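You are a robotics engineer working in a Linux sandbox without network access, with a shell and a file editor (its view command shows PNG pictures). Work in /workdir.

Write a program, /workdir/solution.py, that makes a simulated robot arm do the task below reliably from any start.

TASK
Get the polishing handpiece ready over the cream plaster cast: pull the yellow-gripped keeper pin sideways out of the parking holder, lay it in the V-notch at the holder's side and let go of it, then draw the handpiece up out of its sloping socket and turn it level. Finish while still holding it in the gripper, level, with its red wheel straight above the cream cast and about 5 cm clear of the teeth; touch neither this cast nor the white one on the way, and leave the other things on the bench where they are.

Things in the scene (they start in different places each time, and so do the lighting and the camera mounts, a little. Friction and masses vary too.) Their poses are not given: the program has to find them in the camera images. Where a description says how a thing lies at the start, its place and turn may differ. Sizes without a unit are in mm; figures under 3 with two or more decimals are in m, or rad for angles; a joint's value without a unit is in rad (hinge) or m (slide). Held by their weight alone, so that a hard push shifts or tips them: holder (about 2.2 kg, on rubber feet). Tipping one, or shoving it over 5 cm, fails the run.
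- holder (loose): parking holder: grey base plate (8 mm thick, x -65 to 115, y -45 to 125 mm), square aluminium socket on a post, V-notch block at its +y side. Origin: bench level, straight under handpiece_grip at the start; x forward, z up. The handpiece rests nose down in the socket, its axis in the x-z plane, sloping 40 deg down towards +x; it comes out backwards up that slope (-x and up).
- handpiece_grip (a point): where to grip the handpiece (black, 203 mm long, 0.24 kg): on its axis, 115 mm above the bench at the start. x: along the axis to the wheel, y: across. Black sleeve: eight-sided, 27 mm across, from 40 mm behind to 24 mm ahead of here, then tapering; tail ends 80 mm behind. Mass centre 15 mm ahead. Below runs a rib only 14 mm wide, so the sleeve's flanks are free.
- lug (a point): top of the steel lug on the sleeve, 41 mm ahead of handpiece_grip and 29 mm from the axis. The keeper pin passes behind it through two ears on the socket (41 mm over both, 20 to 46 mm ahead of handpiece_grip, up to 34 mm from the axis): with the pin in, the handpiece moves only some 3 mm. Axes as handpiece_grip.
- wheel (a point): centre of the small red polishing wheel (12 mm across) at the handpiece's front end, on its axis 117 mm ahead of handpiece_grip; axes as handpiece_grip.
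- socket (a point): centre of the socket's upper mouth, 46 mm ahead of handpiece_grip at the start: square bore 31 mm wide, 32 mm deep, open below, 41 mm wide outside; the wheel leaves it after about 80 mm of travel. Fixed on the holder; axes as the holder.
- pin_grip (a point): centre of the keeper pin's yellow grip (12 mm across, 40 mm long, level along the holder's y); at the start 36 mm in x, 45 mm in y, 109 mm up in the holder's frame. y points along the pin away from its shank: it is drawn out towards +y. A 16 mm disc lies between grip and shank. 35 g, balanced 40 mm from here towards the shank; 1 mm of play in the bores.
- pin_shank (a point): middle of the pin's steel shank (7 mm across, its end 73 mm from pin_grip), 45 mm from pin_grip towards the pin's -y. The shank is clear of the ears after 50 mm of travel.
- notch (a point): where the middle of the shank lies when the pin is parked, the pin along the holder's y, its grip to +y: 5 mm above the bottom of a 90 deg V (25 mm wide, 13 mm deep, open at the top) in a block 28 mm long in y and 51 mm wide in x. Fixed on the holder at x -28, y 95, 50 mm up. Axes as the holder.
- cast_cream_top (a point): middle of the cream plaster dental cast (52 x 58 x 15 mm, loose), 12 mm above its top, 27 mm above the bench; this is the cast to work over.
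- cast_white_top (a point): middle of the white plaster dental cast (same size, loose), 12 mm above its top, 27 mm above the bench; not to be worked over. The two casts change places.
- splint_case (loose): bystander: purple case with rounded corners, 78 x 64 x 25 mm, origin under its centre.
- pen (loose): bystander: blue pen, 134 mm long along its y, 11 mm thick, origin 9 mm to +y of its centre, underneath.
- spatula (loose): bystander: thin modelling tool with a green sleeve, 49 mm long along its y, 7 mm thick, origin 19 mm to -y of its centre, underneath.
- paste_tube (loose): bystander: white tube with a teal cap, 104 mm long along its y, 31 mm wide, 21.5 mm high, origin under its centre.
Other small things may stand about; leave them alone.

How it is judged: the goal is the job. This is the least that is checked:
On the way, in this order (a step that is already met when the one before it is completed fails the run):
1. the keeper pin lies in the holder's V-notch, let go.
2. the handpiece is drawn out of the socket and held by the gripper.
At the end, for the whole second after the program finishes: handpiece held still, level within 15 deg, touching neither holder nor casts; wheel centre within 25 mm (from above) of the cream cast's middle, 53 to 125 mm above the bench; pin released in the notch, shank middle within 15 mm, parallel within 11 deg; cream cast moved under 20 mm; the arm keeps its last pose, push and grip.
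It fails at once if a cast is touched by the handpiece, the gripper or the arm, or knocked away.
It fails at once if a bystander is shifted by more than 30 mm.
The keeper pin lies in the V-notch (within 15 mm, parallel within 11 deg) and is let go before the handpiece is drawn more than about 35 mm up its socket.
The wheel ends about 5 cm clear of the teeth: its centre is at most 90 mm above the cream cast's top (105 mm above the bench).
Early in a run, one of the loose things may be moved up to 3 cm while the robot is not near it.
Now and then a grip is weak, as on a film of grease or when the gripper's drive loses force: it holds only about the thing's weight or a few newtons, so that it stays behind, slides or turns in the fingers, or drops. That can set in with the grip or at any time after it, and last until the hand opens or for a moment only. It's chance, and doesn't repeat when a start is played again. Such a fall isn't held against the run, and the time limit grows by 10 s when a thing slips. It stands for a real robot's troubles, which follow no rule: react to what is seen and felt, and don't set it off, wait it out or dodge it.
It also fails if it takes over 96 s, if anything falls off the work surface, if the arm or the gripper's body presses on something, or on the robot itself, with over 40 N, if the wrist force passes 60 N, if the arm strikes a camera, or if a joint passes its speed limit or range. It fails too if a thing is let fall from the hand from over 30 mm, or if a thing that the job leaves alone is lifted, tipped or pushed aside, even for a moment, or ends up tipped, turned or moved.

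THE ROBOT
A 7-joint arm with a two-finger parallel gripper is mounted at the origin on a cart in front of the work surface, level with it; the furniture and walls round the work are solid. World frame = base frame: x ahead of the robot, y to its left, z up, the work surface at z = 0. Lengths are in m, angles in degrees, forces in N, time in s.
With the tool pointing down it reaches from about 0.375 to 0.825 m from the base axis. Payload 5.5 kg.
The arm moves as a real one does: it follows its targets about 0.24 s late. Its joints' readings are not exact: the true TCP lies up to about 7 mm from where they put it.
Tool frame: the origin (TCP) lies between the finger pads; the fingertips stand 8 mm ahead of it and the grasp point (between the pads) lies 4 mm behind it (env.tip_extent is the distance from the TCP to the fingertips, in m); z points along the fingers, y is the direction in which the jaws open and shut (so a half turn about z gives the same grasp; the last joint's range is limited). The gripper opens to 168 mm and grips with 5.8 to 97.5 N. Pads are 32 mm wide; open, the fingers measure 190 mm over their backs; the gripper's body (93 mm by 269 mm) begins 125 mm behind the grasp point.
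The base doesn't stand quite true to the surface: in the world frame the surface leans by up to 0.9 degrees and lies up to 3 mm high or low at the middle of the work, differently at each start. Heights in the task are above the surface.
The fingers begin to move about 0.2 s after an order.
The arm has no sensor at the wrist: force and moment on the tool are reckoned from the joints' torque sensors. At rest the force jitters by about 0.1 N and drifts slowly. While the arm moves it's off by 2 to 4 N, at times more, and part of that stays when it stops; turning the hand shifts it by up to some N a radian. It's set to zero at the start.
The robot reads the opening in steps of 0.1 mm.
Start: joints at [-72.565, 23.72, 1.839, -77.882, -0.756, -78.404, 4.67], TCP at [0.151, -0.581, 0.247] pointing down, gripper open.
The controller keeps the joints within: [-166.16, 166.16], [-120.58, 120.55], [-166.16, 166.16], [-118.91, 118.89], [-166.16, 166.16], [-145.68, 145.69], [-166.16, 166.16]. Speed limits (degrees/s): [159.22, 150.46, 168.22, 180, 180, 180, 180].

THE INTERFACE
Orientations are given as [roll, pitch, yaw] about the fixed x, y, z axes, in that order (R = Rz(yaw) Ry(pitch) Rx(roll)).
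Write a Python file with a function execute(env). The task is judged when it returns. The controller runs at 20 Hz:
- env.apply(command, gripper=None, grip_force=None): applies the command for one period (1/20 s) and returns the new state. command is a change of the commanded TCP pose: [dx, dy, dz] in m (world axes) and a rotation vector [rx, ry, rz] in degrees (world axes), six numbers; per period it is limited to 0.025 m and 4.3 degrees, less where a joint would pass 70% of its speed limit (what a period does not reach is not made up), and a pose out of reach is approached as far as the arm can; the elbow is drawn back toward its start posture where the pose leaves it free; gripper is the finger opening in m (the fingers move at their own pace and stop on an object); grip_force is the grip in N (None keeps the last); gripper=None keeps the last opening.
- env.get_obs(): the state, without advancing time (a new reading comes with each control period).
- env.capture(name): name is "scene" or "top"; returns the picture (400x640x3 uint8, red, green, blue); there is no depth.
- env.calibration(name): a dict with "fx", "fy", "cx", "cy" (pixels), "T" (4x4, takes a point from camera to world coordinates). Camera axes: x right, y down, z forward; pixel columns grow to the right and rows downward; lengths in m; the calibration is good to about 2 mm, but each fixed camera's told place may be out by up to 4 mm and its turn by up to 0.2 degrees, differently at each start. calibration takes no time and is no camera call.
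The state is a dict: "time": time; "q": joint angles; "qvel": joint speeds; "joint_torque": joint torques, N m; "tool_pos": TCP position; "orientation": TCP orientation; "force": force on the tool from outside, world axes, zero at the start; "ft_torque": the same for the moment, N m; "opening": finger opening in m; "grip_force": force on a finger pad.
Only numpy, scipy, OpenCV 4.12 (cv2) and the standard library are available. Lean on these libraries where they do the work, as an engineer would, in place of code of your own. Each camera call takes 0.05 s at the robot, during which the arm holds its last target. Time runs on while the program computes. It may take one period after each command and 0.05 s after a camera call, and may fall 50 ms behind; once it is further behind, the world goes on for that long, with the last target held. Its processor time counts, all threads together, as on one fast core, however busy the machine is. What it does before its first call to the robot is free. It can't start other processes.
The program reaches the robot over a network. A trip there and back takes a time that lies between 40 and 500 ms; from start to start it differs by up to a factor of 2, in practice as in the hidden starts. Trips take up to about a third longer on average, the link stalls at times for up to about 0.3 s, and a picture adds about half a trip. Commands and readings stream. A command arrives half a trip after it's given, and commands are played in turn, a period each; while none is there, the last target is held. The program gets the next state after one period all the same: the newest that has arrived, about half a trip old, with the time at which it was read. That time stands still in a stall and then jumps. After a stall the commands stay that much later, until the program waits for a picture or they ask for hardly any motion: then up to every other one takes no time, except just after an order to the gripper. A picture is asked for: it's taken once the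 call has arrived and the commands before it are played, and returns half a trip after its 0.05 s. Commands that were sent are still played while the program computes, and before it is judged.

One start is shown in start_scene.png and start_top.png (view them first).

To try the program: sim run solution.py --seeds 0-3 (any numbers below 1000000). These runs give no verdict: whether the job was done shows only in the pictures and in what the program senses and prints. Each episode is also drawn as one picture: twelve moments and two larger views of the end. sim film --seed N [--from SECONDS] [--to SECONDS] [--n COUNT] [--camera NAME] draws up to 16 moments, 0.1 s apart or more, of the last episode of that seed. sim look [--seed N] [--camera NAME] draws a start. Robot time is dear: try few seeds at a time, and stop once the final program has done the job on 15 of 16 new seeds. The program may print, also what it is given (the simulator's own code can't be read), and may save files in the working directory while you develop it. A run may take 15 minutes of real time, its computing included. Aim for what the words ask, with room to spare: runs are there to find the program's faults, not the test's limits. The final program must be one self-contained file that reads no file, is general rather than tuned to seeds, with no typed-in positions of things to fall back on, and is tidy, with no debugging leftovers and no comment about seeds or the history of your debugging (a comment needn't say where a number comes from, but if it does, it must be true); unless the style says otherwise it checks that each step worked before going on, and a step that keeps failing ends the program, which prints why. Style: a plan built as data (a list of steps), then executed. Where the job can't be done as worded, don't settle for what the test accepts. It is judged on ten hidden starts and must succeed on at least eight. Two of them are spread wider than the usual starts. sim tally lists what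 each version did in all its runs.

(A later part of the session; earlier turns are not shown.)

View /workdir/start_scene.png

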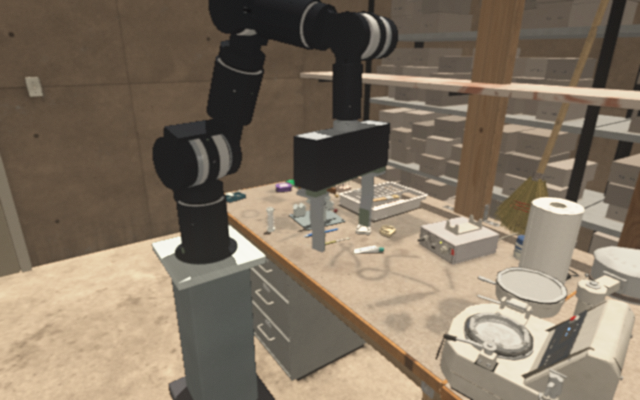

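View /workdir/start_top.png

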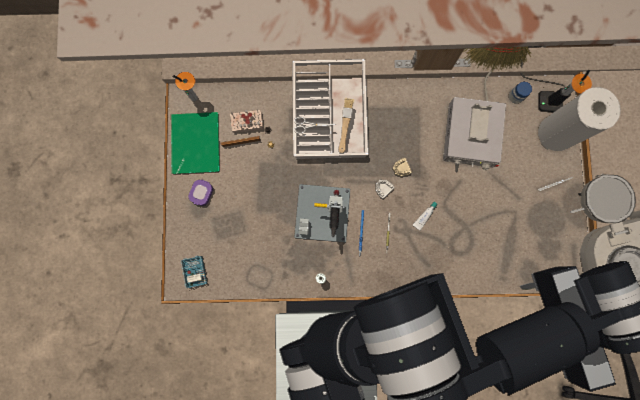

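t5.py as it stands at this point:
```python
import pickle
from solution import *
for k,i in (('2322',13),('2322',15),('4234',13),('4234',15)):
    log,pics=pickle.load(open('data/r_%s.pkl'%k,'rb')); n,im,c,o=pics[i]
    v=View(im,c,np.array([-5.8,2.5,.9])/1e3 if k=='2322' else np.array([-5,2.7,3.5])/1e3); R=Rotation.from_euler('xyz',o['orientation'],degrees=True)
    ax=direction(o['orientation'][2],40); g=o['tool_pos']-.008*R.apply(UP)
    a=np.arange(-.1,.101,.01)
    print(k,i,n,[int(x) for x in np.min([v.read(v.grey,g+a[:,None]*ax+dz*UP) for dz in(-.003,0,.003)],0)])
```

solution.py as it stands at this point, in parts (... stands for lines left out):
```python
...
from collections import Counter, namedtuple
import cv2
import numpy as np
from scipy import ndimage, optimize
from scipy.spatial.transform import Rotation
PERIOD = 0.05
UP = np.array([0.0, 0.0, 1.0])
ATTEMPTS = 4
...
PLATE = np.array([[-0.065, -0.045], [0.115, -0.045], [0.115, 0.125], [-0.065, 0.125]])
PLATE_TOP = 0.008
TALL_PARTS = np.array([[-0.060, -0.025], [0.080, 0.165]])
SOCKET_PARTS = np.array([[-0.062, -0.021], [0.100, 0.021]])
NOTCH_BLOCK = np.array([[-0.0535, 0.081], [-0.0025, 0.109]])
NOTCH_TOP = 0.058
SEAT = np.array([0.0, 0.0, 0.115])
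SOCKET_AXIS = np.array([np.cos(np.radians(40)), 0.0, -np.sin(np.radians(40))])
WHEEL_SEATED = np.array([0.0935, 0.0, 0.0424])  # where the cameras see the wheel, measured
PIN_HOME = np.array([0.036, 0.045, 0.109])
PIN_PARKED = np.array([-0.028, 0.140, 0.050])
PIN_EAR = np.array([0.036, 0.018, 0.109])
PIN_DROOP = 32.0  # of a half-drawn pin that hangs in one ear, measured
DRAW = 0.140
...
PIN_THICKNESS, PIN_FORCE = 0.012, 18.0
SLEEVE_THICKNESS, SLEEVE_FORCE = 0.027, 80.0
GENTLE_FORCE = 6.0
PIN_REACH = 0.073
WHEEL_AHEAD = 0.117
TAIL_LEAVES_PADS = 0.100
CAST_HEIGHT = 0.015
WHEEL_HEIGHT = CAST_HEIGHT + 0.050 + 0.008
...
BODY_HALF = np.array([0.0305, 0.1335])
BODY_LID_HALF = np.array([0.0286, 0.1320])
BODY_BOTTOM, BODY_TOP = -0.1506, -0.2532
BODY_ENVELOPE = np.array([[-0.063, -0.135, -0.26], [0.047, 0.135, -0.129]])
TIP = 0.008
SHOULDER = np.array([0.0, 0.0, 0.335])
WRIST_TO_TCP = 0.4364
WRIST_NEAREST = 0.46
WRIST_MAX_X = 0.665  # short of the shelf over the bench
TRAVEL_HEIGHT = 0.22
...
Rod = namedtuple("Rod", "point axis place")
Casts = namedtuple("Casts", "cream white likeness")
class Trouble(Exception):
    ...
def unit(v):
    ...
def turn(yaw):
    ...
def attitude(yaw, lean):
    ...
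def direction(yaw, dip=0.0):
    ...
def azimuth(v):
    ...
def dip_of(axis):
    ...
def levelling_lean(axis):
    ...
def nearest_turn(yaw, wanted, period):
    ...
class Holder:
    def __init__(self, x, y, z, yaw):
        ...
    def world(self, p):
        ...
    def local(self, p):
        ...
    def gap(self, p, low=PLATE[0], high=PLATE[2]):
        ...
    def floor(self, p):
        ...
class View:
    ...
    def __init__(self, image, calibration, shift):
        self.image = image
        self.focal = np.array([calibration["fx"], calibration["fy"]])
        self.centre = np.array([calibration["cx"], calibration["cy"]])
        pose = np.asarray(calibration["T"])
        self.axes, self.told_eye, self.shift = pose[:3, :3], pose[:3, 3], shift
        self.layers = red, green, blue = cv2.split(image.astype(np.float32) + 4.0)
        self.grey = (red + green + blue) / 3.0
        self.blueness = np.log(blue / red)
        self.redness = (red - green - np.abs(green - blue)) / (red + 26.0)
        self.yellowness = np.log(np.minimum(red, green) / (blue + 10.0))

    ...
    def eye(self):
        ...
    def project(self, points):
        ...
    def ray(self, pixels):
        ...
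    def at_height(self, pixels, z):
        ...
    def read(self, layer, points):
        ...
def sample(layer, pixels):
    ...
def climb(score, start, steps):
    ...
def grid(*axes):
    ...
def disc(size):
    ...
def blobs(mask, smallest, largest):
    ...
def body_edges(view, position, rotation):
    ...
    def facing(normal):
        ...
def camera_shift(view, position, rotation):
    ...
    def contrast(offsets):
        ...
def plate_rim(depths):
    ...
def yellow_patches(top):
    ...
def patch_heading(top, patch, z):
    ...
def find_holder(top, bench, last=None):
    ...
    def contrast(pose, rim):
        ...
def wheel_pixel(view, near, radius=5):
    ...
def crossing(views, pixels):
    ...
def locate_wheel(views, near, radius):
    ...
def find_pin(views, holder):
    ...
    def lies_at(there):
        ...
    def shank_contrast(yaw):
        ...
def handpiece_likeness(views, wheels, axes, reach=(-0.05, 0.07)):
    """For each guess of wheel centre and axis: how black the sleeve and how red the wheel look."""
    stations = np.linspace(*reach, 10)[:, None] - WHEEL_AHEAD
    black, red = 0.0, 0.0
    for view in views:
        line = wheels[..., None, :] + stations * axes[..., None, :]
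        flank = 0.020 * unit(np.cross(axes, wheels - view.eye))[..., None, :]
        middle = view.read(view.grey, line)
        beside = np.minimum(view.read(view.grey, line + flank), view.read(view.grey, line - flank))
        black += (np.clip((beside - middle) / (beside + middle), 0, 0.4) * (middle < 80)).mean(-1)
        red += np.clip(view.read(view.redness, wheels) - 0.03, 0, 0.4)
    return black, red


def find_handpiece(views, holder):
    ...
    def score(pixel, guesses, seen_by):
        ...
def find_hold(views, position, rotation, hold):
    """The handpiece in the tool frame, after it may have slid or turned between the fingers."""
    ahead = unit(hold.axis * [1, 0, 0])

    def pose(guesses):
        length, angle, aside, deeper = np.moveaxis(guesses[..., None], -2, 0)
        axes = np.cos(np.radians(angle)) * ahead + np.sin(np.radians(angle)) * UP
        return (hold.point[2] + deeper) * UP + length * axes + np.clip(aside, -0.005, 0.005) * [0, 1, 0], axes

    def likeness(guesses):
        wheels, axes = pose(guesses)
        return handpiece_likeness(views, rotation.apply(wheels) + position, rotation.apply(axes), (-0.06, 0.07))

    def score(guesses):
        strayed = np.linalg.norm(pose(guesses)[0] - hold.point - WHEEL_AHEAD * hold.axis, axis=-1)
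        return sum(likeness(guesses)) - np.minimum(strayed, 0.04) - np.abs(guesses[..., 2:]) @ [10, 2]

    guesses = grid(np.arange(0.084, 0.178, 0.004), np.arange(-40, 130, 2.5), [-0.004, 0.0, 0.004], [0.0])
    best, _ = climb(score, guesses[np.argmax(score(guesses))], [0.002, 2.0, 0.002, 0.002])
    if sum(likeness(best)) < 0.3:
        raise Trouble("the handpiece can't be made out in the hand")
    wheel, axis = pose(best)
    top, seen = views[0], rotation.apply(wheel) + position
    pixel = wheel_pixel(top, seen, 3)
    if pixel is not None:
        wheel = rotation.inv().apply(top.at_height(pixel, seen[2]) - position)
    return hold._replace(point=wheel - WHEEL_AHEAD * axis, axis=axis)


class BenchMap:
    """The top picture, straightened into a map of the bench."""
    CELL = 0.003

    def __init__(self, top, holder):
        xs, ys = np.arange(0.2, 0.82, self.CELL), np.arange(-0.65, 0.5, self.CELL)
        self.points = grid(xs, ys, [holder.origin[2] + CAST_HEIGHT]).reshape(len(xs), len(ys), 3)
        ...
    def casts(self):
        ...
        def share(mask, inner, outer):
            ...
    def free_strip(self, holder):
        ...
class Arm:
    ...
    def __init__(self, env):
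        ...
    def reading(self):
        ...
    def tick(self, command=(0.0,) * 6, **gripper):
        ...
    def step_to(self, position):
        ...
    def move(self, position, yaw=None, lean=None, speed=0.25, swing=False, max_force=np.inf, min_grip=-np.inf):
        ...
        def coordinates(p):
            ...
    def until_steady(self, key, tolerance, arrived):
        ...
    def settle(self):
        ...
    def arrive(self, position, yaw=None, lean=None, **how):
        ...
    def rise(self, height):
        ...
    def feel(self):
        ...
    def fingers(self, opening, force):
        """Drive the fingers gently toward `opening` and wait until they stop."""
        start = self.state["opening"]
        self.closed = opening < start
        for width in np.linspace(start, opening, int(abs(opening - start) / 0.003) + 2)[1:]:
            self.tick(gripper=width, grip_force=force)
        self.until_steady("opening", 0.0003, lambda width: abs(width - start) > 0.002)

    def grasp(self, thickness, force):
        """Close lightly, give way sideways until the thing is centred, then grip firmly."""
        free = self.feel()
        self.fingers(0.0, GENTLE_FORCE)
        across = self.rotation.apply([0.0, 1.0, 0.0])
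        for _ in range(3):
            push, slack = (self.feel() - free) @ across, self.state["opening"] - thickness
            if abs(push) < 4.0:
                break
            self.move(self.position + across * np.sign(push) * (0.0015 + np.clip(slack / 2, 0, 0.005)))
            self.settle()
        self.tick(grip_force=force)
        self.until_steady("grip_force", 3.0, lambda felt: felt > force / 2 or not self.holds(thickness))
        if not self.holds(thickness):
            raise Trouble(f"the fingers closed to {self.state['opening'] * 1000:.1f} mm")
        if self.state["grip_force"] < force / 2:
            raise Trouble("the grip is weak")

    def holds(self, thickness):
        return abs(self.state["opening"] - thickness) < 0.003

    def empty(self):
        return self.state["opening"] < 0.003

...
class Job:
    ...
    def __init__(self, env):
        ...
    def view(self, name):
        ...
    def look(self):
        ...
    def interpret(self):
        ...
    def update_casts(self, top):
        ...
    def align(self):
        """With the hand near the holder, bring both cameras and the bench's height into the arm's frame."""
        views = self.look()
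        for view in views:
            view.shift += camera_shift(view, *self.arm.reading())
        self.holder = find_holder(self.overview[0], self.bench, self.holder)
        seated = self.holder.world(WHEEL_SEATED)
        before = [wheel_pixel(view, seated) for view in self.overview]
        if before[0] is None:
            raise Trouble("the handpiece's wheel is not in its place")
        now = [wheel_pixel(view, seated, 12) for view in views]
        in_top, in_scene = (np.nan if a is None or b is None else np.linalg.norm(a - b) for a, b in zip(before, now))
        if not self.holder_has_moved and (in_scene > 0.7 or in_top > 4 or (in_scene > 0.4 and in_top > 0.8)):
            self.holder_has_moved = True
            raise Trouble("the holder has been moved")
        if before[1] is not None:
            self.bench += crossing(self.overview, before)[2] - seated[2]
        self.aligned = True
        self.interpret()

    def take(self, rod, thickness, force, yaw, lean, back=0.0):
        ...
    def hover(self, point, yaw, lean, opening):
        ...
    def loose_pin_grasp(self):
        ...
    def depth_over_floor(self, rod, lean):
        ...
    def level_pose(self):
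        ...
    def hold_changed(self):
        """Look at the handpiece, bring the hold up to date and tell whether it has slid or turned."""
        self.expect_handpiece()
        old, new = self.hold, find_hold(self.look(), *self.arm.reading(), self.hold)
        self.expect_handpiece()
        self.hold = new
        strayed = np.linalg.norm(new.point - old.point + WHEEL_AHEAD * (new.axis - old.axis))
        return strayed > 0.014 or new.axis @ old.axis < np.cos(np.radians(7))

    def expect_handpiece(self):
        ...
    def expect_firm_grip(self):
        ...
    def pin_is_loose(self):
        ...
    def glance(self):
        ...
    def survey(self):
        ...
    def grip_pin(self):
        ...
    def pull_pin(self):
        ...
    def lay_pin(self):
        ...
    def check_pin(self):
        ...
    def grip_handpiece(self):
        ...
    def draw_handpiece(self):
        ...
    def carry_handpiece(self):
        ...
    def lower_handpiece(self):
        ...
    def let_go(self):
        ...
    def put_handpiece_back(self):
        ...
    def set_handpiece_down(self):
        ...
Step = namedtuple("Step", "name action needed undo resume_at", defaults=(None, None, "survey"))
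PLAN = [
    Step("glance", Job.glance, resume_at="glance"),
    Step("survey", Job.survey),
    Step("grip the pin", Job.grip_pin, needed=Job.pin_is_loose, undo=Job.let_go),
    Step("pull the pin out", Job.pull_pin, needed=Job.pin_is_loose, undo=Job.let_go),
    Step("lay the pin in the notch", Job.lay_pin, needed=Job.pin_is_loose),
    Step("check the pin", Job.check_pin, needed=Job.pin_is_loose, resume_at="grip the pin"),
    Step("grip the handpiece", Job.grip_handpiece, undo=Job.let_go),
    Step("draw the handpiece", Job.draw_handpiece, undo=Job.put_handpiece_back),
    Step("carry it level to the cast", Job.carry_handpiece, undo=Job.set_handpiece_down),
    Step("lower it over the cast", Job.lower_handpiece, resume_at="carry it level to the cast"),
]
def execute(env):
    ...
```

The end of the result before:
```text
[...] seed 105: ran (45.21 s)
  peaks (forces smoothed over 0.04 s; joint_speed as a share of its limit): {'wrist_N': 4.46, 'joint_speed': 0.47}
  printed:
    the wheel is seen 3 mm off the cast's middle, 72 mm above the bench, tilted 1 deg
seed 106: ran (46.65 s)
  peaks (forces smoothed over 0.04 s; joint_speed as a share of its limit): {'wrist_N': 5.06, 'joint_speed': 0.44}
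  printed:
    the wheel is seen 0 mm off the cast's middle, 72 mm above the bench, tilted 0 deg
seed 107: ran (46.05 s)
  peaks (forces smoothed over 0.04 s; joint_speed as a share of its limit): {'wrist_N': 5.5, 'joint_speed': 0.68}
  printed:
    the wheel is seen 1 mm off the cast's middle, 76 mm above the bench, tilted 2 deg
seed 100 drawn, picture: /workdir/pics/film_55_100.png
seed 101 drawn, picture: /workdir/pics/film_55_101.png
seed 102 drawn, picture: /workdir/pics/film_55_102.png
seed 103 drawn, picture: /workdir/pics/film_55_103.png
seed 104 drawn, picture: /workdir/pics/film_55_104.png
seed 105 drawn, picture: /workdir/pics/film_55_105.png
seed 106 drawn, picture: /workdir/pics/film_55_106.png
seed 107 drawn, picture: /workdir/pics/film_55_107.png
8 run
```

```bash
cd /workdir; sim film --seed 100 --from 68 --to 90 --n 9; cp pics/film_55_100.png f100.png; cp $(ls -t pics/part_*100.png | head -1) p100.png; cat solution.py rec.py > dev.py; sim run dev.py --seeds 100-101 | grep -v 'camera_shift\|find_pin'
```

View /workdir/p100.png

```text
picture: /workdir/pics/part_3_100.png
seed 100: ran (51.87 s)
  peaks (forces smoothed over 0.04 s; joint_speed as a share of its limit): {'wrist_N': 9.6, 'joint_speed': 0.26}
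  printed:
    key 5391
      0.0 s  glance: done
      6.2 s  survey: done
     16.7 s  grip the pin: done
     20.1 s  pull the pin out: done
     24.5 s  lay the pin in the notch: done
     28.5 s  check the pin: done
          find_handpiece socket [  0.   0. 115.] 0 40
     37.5 s  grip the handpiece: done
     41.0 s  draw the handpiece: done
          find_hold [ 4.3  1.  -4.1] dip -2.3 head -63
     45.6 s  carry it level to the cast: done
          find_hold [ 0.2 -0.6  0.8] dip -2.4 head -63
    the wheel is seen 1 mm off the cast's middle, 72 mm above the bench, tilted 2 deg
     50.3 s  lower it over the cast: done
    WEAK (17.8, 9.8) (17.9, 2.8)
    qmax [ 72.6  39.4  31.8 114.4  19.6  95.8  82.2]
seed 101: ran (48.73 s)
  peaks (forces smoothed over 0.04 s; joint_speed as a share of its limit): {'wrist_N': 9.44, 'joint_speed': 0.69}
  printed:
    key 1131
      0.0 s  glance: done
      6.1 s  survey: done
     14.9 s  grip the pin: done
     18.0 s  pull the pin out: done
     21.6 s  lay the pin in the notch: done
     25.2 s  check the pin: done
          find_handpiece socket [  0.   0. 115.] 0 40
     33.5 s  grip the handpiece: done
     37.2 s  draw the handpiece: done
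          find_hold [ 5.5  1.4 -1.6] dip -1.7 head 89
     43.2 s  carry it level to the cast: done
          find_hold [-1.2 -0.9 -0.7] dip -2.4 head 89
    the wheel is seen 2 mm off the cast's middle, 73 mm above the bench, tilted 2 deg
     47.1 s  lower it over the cast: done
    qmax [ 72.6  39.5  29.  104.9  13.6  95.8 128. ]
seed 100 drawn, picture: /workdir/pics/film_57_100.png
seed 101 drawn, picture: /workdir/pics/film_57_101.png
2 run
```

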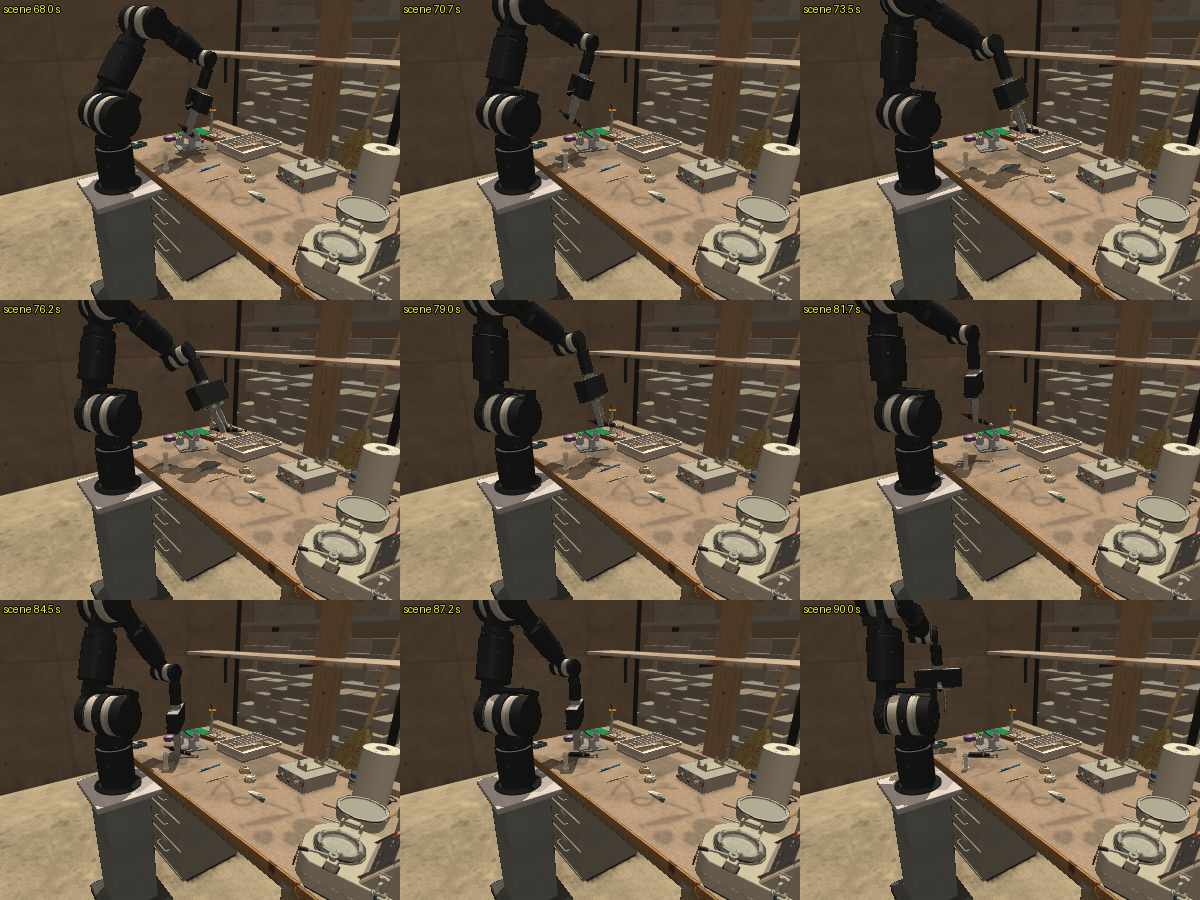

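```bash
cd /workdir; cat > t11.py <<'E'
import pickle,glob,sys
np_=__import__('numpy'); np_.set_printoptions(precision=2,suppress=True)
src=open('solution.py').read().replace("    best, _ = climb(score, guesses[np.argmax(score(guesses))], [0.002","    S=score(guesses); W=pose(guesses)[0]; b=np.argmax(S); far=np.linalg.norm(W-W[b],axis=1)>.015; c=np.argmax(np.where(far,S,-9)); print('%.2f margin %.2f'%(S[b],S[b]-S[c]),guesses[b][:2],guesses[c][:2],[np.array(handpiece_likeness([v],rotation.apply(W[b])+position,rotation.apply(pose(guesses[b])[1]),(-.06,.07))) for v in views],end=' ')\n    best, _ = climb(score, guesses[np.argmax(score(guesses))], [0.002")
exec(src); ims=[]
for f in sorted(glob.glob('data/r_*')):
    log,pics=pickle.load(open(f,'rb'))
    if pics[1][0]!='top': continue
    R=lambda o:Rotation.from_euler('xyz',o['orientation'],degrees=True)
    sh=[camera_shift(View(p[1],p[2],0),p[3]['tool_pos'],R(p[3])) for p in pics[3:5]]
    ov=None
    for i in range(5,len(pics)-1):
        o=pics[i][3]
        if pics[i][0]!='top': continue
        V=[View(p[1],p[2],s) for p,s in zip(pics[i:i+2],sh)]
        if o['opening']>.035: ov=V
        elif o['opening']>.024 and o['grip_force']>40:
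            r=R(o); a=r.inv().apply(direction(o['orientation'][2]))
            print(f[7:11],'%3d z%.2f head %4d'%(o['time'],o['tool_pos'][2],o['orientation'][2]),end=' ')
            if 'backdrop' in src:
                for v,b in zip(V,ov): v.discount(b)
            h=find_hold(V,o['tool_pos'],r,Rod(np.array([0,0,-.008 if abs(o['orientation'][1])>8 else 0]),a,'')); print('dip %.1f'%dip_of(r.apply(h.axis)))
            if f[7:11] in('5391','8255','2326') and len(ims)<12:
                for v in V:
                    x=cv2.resize(cv2.getRectSubPix(v.image,(80,80),tuple(v.project(o['tool_pos']+.04*direction(o['orientation'][2]))))[...,::-1],(480,480),interpolation=cv2.INTER_CUBIC); ims.append(x)
cv2.imwrite('v.png',cv2.vconcat([cv2.hconcat(ims[i:i+4]) for i in range(0,12,4)]))
E
python3 t11.py
```

View /workdir/v.png

```text
0180  37 z0.20 head   -9 1.11 margin 0.35 [ 0.12 12.5 ] [ 0.12 20.  ] [array([0.12, 0.4 ], dtype=float32), array([0.2 , 0.39], dtype=float32)] dip -2.3
0180  40 z0.06 head   -9 1.12 margin 0.40 [ 0.12 12.5 ] [ 0.12 20.  ] [array([0.11, 0.4 ], dtype=float32), array([0.22, 0.4 ], dtype=float32)] dip -2.1
1131  42 z0.20 head   88 1.22 margin 0.41 [ 0.12 20.  ] [ 0.12 27.5 ] [array([0.24, 0.36], dtype=float32), array([0.27, 0.35], dtype=float32)] dip -1.5
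1131  46 z0.07 head   88 1.05 margin 0.32 [ 0.12 20.  ] [ 0.12 12.5 ] [array([0.14, 0.4 ], dtype=float32), array([0.23, 0.33], dtype=float32)] dip -2.0
2326  65 z0.20 head  -72 1.01 margin 0.28 [ 0.12 12.5 ] [ 0.12 20.  ] [array([0.14, 0.4 ], dtype=float32), array([0.21, 0.26], dtype=float32)] dip -2.7
2326  69 z0.06 head  -72 1.10 margin 0.33 [ 0.12 12.5 ] [ 0.12 20.  ] [array([0.18, 0.4 ], dtype=float32), array([0.21, 0.31], dtype=float32)] dip -2.6
4402  40 z0.20 head   -6 1.10 margin 0.38 [ 0.12 17.5 ] [ 0.12 25.  ] [array([0.16, 0.4 ], dtype=float32), array([0.24, 0.34], dtype=float32)] dip -0.6
4402  43 z0.06 head   -6 1.16 margin 0.47 [ 0.12 17.5 ] [ 0.12 25.  ] [array([0.16, 0.4 ], dtype=float32), array([0.24, 0.4 ], dtype=float32)] dip 0.3
4515  40 z0.20 head   23 0.96 margin 0.25 [ 0.12 15.  ] [ 0.12 22.5 ] [array([0.16, 0.31], dtype=float32), array([0.26, 0.28], dtype=float32)] dip -1.3
4515  43 z0.06 head   23 0.97 margin 0.33 [ 0.12 17.5 ] [ 0.12 10.  ] [array([0.15, 0.37], dtype=float32), array([0.2 , 0.25], dtype=float32)] dip 2.9
4640  40 z0.20 head   87 1.03 margin 0.30 [ 0.12 15.  ] [ 0.12 22.5 ] [array([0.2 , 0.38], dtype=float32), array([0.25, 0.2 ], dtype=float32)] dip -1.7
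4640  43 z0.06 head   88 1.04 margin 0.29 [ 0.12 15.  ] [0.12 7.5 ] [array([0.21, 0.39], dtype=float32), array([0.21, 0.23], dtype=float32)] dip -1.2
5070  39 z0.21 head  -24 1.10 margin 0.36 [ 0.12 12.5 ] [ 0.12 20.  ] [array([0.12, 0.4 ], dtype=float32), array([0.25, 0.37], dtype=float32)] dip -2.2
5070  42 z0.07 head  -24 0.97 margin 0.16 [ 0.12 12.5 ] [ 0.12 20.  ] [array([0.1, 0.4], dtype=float32), array([0.2 , 0.27], dtype=float32)] dip -1.8
5100  39 z0.20 head  -15 0.93 margin 0.43 [ 0.12 17.5 ] [ 0.12 10.  ] [array([0.05, 0.25], dtype=float32), array([0.23, 0.4 ], dtype=float32)] dip -1.5
5100  43 z0.06 head  -15 0.87 margin 0.39 [ 0.12 17.5 ] [ 0.12 25.  ] [array([0.05, 0.29], dtype=float32), array([0.15, 0.38], dtype=float32)] dip -1.2
5391  44 z0.20 head  -62 0.72 margin 0.00 [ 0.13 30.  ] [ 0.12 20.  ] [array([0.14, 0.36], dtype=float32), array([0.24, 0.  ], dtype=float32)] dip 7.2
5391  49 z0.06 head  -62 0.86 margin 0.18 [ 0.12 17.5 ] [ 0.12 25.  ] [array([0.07, 0.38], dtype=float32), array([0.19, 0.22], dtype=float32)] dip -1.7
5967  38 z0.20 head   87 0.97 margin 0.31 [ 0.12 15.  ] [ 0.12 22.5 ] [array([0.2 , 0.35], dtype=float32), array([0.2 , 0.22], dtype=float32)] dip -1.3
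5967  41 z0.07 head   87 0.94 margin 0.31 [ 0.12 15.  ] [0.12 7.5 ] [array([0.16, 0.37], dtype=float32), array([0.2 , 0.21], dtype=float32)] dip -1.6
7065  41 z0.20 head   84 0.93 margin 0.17 [ 0.12 17.5 ] [ 0.12 25.  ] [array([0.18, 0.4 ], dtype=float32), array([0.19, 0.21], dtype=float32)] dip -1.5
7065  44 z0.06 head   84 0.95 margin 0.22 [ 0.12 17.5 ] [ 0.12 25.  ] [array([0.2, 0.4], dtype=float32), array([0.19, 0.16], dtype=float32)] dip -0.4
7162  39 z0.16 head   10 0.78 margin 0.16 [ 0.12 10.  ] [ 0.13 22.5 ] [array([0.11, 0.4 ], dtype=float32), array([0.05, 0.23], dtype=float32)] dip 14.2
7162  71 z0.20 head  -14 0.39 margin 0.14 [ 0.11 -2.5 ] [ 0.18 -2.5 ] [array([0.04, 0.  ], dtype=float32), array([0.16, 0.2 ], dtype=float32)] dip 3.6
7162  75 z0.07 head  -14 0.44 margin 0.22 [ 0.12 -2.5 ] [0.14 0.  ] [array([0.07, 0.  ], dtype=float32), array([0.14, 0.23], dtype=float32)] dip 2.6
7640  58 z0.20 head    6 0.99 margin 0.36 [ 0.12 47.5 ] [ 0.14 52.5 ] [array([0.09, 0.36], dtype=float32), array([0.26, 0.36], dtype=float32)] dip 32.9
7640  62 z0.22 head  -14 0.93 margin 0.32 [ 0.12 45.  ] [ 0.14 50.  ] [array([0.13, 0.35], dtype=float32), array([0.23, 0.27], dtype=float32)] dip 45.4
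7640  85 z0.20 head  -28 0.59 margin 0.31 [0.11 0.  ] [0.09 2.5 ] [array([0., 0.], dtype=float32), array([0.3 , 0.29], dtype=float32)] dip -0.7
7640  89 z0.07 head  -28 0.52 margin 0.29 [0.11 0.  ] [0.13 7.5 ] [array([0., 0.], dtype=float32), array([0.26, 0.26], dtype=float32)] dip -0.3
8097  40 z0.20 head  -42 0.94 margin 0.27 [ 0.12 17.5 ] [ 0.12 25.  ] [array([0.13, 0.36], dtype=float32), array([0.18, 0.28], dtype=float32)] dip -0.3
8097  44 z0.06 head  -42 0.91 margin 0.21 [ 0.12 17.5 ] [ 0.12 10.  ] [array([0.16, 0.36], dtype=float32), array([0.22, 0.17], dtype=float32)] dip -0.8
8255  39 z0.20 head  -54 0.86 margin 0.11 [ 0.12 12.5 ] [ 0.12 20.  ] [array([0.16, 0.4 ], dtype=float32), array([0.25, 0.07], dtype=float32)] dip -1.6
8255  45 z0.06 head  -54 0.90 margin 0.14 [ 0.12 12.5 ] [ 0.12 20.  ] [array([0.16, 0.4 ], dtype=float32), array([0.22, 0.13], dtype=float32)] dip -0.1
8981  76 z0.20 head  -19 0.93 margin 0.26 [ 0.12 17.5 ] [ 0.13 25.  ] [array([0.11, 0.4 ], dtype=float32), array([0.2 , 0.26], dtype=float32)] dip -0.3
8981  79 z0.06 head  -19 0.83 margin 0.24 [ 0.12 17.5 ] [ 0.12 10.  ] [array([0.06, 0.4 ], dtype=float32), array([0.22, 0.2 ], dtype=float32)] dip -0.2
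9154  43 z0.20 head  -20 0.87 margin 0.21 [ 0.12 32.5 ] [ 0.13 37.5 ] [array([0.06, 0.4 ], dtype=float32), array([0.26, 0.19], dtype=float32)] dip 17.9
9154  49 z0.20 head  -55 1.02 margin 0.34 [ 0.12 32.5 ] [ 0.13 40.  ] [array([0.23, 0.4 ], dtype=float32), array([0.14, 0.25], dtype=float32)] dip -1.1
9154  52 z0.07 head  -55 1.06 margin 0.27 [ 0.12 32.5 ] [ 0.13 40.  ] [array([0.23, 0.4 ], dtype=float32), array([0.21, 0.23], dtype=float32)] dip -0.3
```

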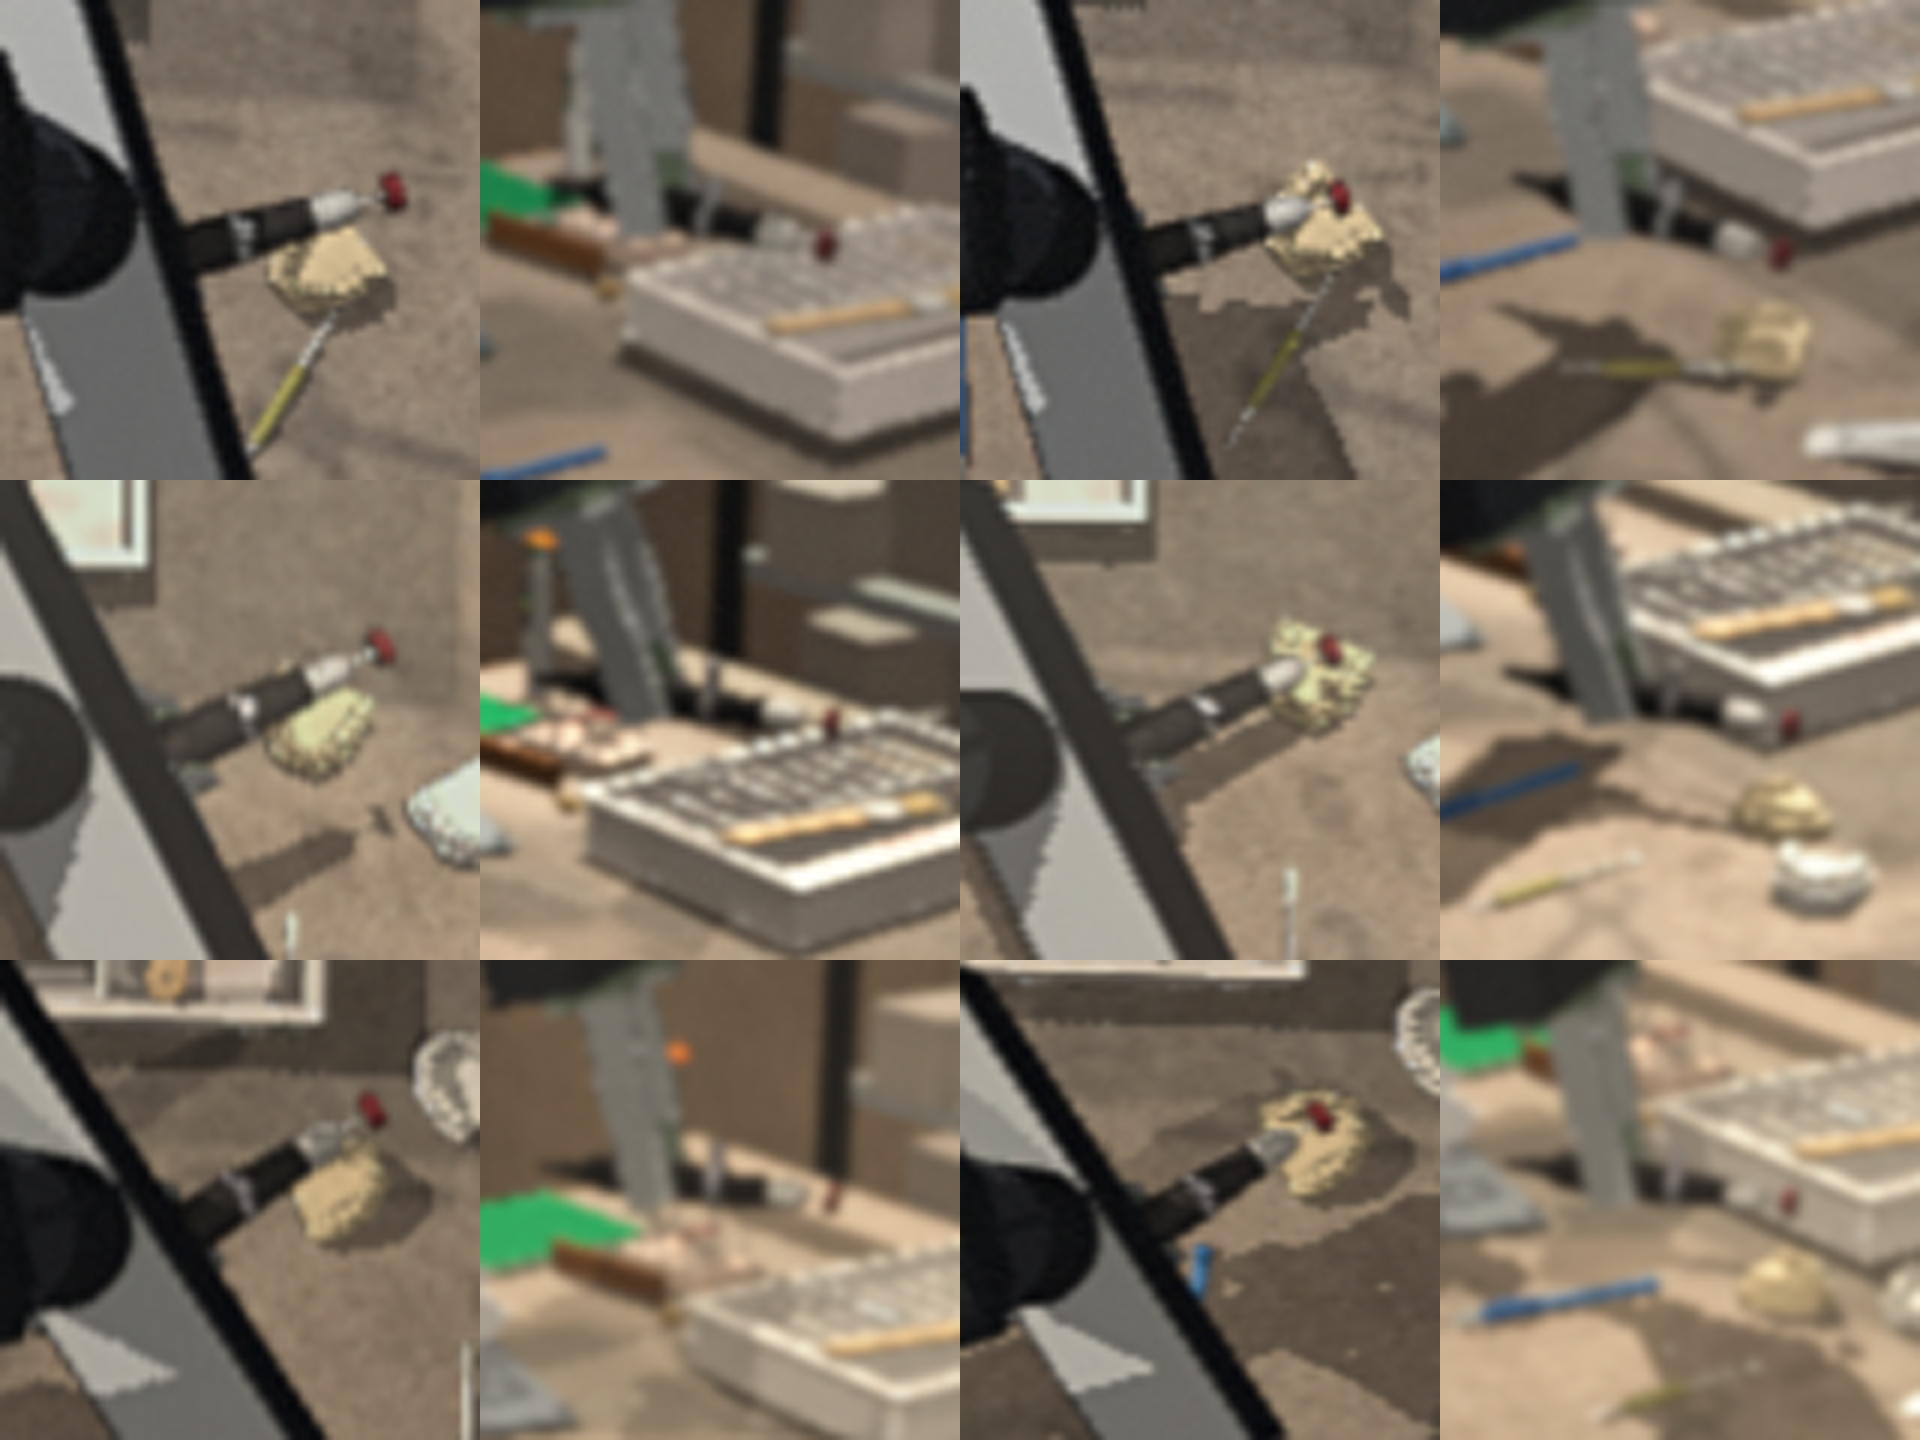

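```bash
cd /workdir; python3 - <<'E'
s=open('solution.py').read()
def rep(a,b):
    global s
    assert s.count(a)==1,(s.count(a),a); s=s.replace(a,b)
def between(a,b,new):
    global s
    s=s[:s.index(a)]+new+s[s.index(b):]
rep('''        self.yellowness = np.log(np.minimum(red, green) / (blue + 10.0))
''','''        self.red_nearby = cv2.dilate(self.redness, np.ones((3, 3), np.uint8))
        self.yellowness = np.log(np.minimum(red, green) / (blue + 10.0))

    def discount(self, backdrop):
        """Disregard what was red already in an earlier picture from the same camera."""
        self.redness -= np.clip(backdrop.red_nearby - 0.04, 0, None)
        self.red_nearby = cv2.dilate(self.redness, np.ones((3, 3), np.uint8))
''')
rep("red += np.clip(view.read(view.redness, wheels) - 0.2, 0, 0.6)" if False else "red += np.clip(view.read(view.redness, wheels) - 0.03, 0, 0.4)",
    "red += (1.5 * np.clip(view.read(view.red_nearby, wheels) - 0.04, 0, 0.2)\n                + 0.3 * np.clip(view.read(view.redness, wheels), 0, 0.4))")
rep("- np.minimum(strayed, 0.04) -","- 3 * np.minimum(strayed, 0.025) -")
between("    wheel, axis = pose(best)","class BenchMap",'''    wheel, axis = pose(best)
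    seen = rotation.apply(wheel) + position
    pixels = [wheel_pixel(view, seen, 2) for view in views]
    if pixels[0] is not None:
        seen = views[0].at_height(pixels[0], seen[2]) if pixels[1] is None else crossing(views, pixels)
        gripped = wheel - best[0] * axis
        wheel = rotation.inv().apply(seen - position)
        axis = unit((wheel - gripped) * [1, 0, 1])
    return hold._replace(point=wheel - WHEEL_AHEAD * axis, axis=axis)


''')
rep('''        old, new = self.hold, find_hold(self.look(), *self.arm.reading(), self.hold)
''','''        views = self.look()
        for view, backdrop in zip(views, self.overview):
            view.discount(backdrop)
        old, new = self.hold, find_hold(views, *self.arm.reading(), self.hold)
''')
between("    def grasp(","    def holds(",'''    def close_centred(self, thickness):
        """Close lightly and give way sideways until the thing is midway between the fingers."""
        free = self.feel()
        self.fingers(0.0, GENTLE_FORCE)
        across = self.rotation.apply([0.0, 1.0, 0.0])
        for _ in range(3):
            push, slack = (self.feel() - free) @ across, self.state["opening"] - thickness
            if abs(push) < 4.0:
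                break
            self.move(self.position + across * np.sign(push) * (0.0015 + np.clip(slack / 2, 0, 0.005)))
            self.settle()

    def grasp(self, thickness, force):
        """Grip firmly; if the pads don't feel the force, open and grip afresh."""
        for _ in range(ATTEMPTS):
            self.close_centred(thickness)
            self.tick(grip_force=force)
            self.until_steady("grip_force", 3.0, lambda felt: felt > force / 2 or not self.holds(thickness))
            if not self.holds(thickness):
                raise Trouble(f"the fingers closed to {self.state['opening'] * 1000:.1f} mm")
            if self.state["grip_force"] > force / 2:
                return
            print(f"{self.state['time']:5.1f} s  the grip is weak: gripping afresh")
            self.fingers(thickness + 0.014, force)
        raise Trouble("the grip stays weak")

''')
open('solution.py','w').write(s)
E
python3 t11.py | sed 's/, dtype=float32//g; s/array//g'; cat > t12.py <<'E'
import pickle,glob
from solution import *
np.set_printoptions(precision=1,suppress=True)
for k,t in (('7162',59),('7640',72),('8981',62),('5967',23),('9794',23)):
    log,pics=pickle.load(open('data/r_%s.pkl'%k,'rb')); i=min((i for i in range(1,len(pics)) if pics[i][0]=='top'),key=lambda i:abs(pics[i][3]['time']-t))
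    V=[View(p[1],p[2],np.zeros(3)) for p in pics[i:i+2]]; h=find_holder(V[0],0,find_holder(View(pics[0][1],pics[0][2],0),0)); r=find_handpiece(V,h); print(k,r.place,h.local(r.point)*1e3,round(azimuth(r.axis)-h.yaw),round(dip_of(r.axis)))
E
python3 t12.py
```

```text
0180  37 z0.20 head   -9 1.20 margin 0.19 [ 0.12 15.  ] [0.11 7.5 ] [([0.12, 0.42]), ([0.26, 0.4 ])] dip -2.4
0180  40 z0.06 head   -9 1.15 margin 0.35 [ 0.12 12.5 ] [ 0.12 20.  ] [([0.11, 0.42]), ([0.22, 0.42])] dip -2.2
1131  42 z0.20 head   88 1.32 margin 0.49 [ 0.12 20.  ] [ 0.12 27.5 ] [([0.24, 0.42]), ([0.27, 0.42])] dip -1.3
1131  46 z0.07 head   88 1.17 margin 0.39 [ 0.12 20.  ] [ 0.12 27.5 ] [([0.16, 0.42]), ([0.23, 0.38])] dip -2.3
2326  65 z0.20 head  -72 1.15 margin 0.14 [ 0.12 15.  ] [0.12 7.5 ] [([0.18, 0.41]), ([0.21, 0.35])] dip -2.4
2326  69 z0.06 head  -72 1.20 margin 0.42 [ 0.12 12.5 ] [0.11 5.  ] [([0.18, 0.42]), ([0.21, 0.4 ])] dip -3.5
4402  40 z0.20 head   -6 1.21 margin 0.30 [ 0.12 17.5 ] [ 0.11 10.  ] [([0.15, 0.42]), ([0.26, 0.39])] dip -1.1
4402  43 z0.06 head   -6 1.19 margin 0.28 [ 0.12 17.5 ] [ 0.11 10.  ] [([0.16, 0.42]), ([0.24, 0.42])] dip -1.7
4515  40 z0.20 head   23 1.15 margin 0.29 [ 0.12 15.  ] [ 0.12 22.5 ] [([0.16, 0.4 ]), ([0.26, 0.39])] dip -1.2
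4515  43 z0.06 head   23 1.15 margin 0.29 [ 0.12 17.5 ] [ 0.11 10.  ] [([0.15, 0.42]), ([0.2 , 0.38])] dip 1.8
4640  40 z0.20 head   87 1.23 margin 0.48 [ 0.12 15.  ] [ 0.12 22.5 ] [([0.2 , 0.42]), ([0.25, 0.37])] dip -1.2
4640  43 z0.06 head   88 1.21 margin 0.48 [ 0.12 15.  ] [0.12 7.5 ] [([0.21, 0.42]), ([0.21, 0.38])] dip -1.0
5070  39 z0.21 head  -24 1.17 margin 0.20 [ 0.12 15.  ] [0.12 7.5 ] [([0.15, 0.41]), ([0.23, 0.38])] dip -2.4
5070  42 z0.07 head  -24 1.14 margin 0.21 [ 0.12 12.5 ] [ 0.12 17.5 ] [([0.23, 0.4 ]), ([0.19, 0.37])] dip -2.2
5100  39 z0.20 head  -15 1.07 margin 0.47 [ 0.12 17.5 ] [ 0.12 25.  ] [([0.05, 0.38]), ([0.23, 0.42])] dip -2.4
5100  43 z0.06 head  -15 1.01 margin 0.20 [ 0.12 20.  ] [ 0.12 12.5 ] [([0.06, 0.39]), ([0.17, 0.4 ])] dip -0.5
5391  44 z0.20 head  -62 1.09 margin 0.36 [ 0.12 20.  ] [ 0.12 27.5 ] [([0.13, 0.33]), ([0.28, 0.36])] dip -1.4
5391  49 z0.06 head  -62 1.07 margin 0.26 [ 0.12 20.  ] [ 0.12 12.5 ] [([0.07, 0.41]), ([0.23, 0.36])] dip -2.0
5967  38 z0.20 head   87 1.18 margin 0.47 [ 0.12 15.  ] [ 0.13 20.  ] [([0.2 , 0.41]), ([0.2 , 0.37])] dip -1.6
5967  41 z0.07 head   87 1.14 margin 0.41 [ 0.12 15.  ] [ 0.12 22.5 ] [([0.16, 0.42]), ([0.2 , 0.37])] dip -1.4
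7065  41 z0.20 head   84 1.15 margin 0.41 [ 0.12 20.  ] [ 0.12 27.5 ] [([0.18, 0.42]), ([0.2 , 0.35])] dip -0.9
7065  44 z0.06 head   84 1.16 margin 0.42 [ 0.12 17.5 ] [ 0.12 25.  ] [([0.2 , 0.42]), ([0.19, 0.36])] dip -1.7
7162  39 z0.16 head   10 0.91 margin 0.32 [ 0.12 10.  ] [ 0.13 22.5 ] [([0.13, 0.42]), ([0.08, 0.34])] dip 10.8
7162  71 z0.20 head  -14 0.57 margin 0.33 [ 0.12 -2.5 ] [ 0.1 -7.5] [([0.04, 0.  ]), ([0.17, 0.36])] dip 3.9
7162  75 z0.07 head  -14 0.59 margin 0.18 [ 0.12 -2.5 ] [  0.11 -10.  ] [([0.07, 0.  ]), ([0.14, 0.38])] dip 3.2
7640  58 z0.20 head    6 1.07 margin 0.22 [ 0.12 47.5 ] [ 0.11 45.  ] [([0.09, 0.42]), ([0.26, 0.42])] dip 31.9
7640  62 z0.22 head  -14 1.07 margin 0.41 [ 0.12 45.  ] [ 0.14 47.5 ] [([0.13, 0.41]), ([0.23, 0.38])] dip 45.3
7640  85 z0.20 head  -28 0.68 margin 0.39 [0.11 0.  ] [0.12 5.  ] [([0., 0.]), ([0.3, 0.4])] dip -0.9
7640  89 z0.07 head  -28 0.63 margin 0.33 [0.11 0.  ] [0.12 7.5 ] [([0., 0.]), ([0.26, 0.39])] dip -0.2
8097  40 z0.20 head  -42 1.11 margin 0.40 [ 0.12 17.5 ] [ 0.12 10.  ] [([0.13, 0.42]), ([0.18, 0.39])] dip -1.2
8097  44 z0.06 head  -42 1.12 margin 0.27 [ 0.12 17.5 ] [ 0.12 10.  ] [([0.16, 0.42]), ([0.22, 0.32])] dip -1.5
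8255  39 z0.20 head  -54 1.03 margin 0.26 [ 0.12 12.5 ] [ 0.12 20.  ] [([0.16, 0.42]), ([0.25, 0.22])] dip -2.0
8255  45 z0.06 head  -54 1.17 margin 0.32 [ 0.12 12.5 ] [ 0.12 20.  ] [([0.22, 0.41]), ([0.24, 0.36])] dip -0.8
8981  76 z0.20 head  -19 1.09 margin 0.21 [ 0.12 17.5 ] [ 0.12 10.  ] [([0.1 , 0.42]), ([0.2 , 0.38])] dip -0.3
8981  79 z0.06 head  -19 1.05 margin 0.23 [ 0.12 17.5 ] [ 0.12 10.  ] [([0.08, 0.42]), ([0.22, 0.34])] dip -0.7
9154  43 z0.20 head  -20 1.03 margin 0.27 [ 0.12 32.5 ] [ 0.13 37.5 ] [([0.06, 0.42]), ([0.26, 0.37])] dip 18.1
9154  49 z0.20 head  -55 1.16 margin 0.49 [ 0.12 32.5 ] [ 0.12 25.  ] [([0.23, 0.42]), ([0.14, 0.38])] dip -2.6
9154  52 z0.07 head  -55 1.22 margin 0.44 [ 0.12 32.5 ] [ 0.13 40.  ] [([0.23, 0.42]), ([0.21, 0.38])] dip -0.6
7162 loose [ -83.7 -127.2   15.7] 1 0
7640 loose [  -1.1 -107.9   16.5] -6 0
8981 socket [  0.   0. 115.] 0 40
5967 socket [  0.   0. 115.] 0 40
9794 socket [  0.   0. 115.] 0 40
```

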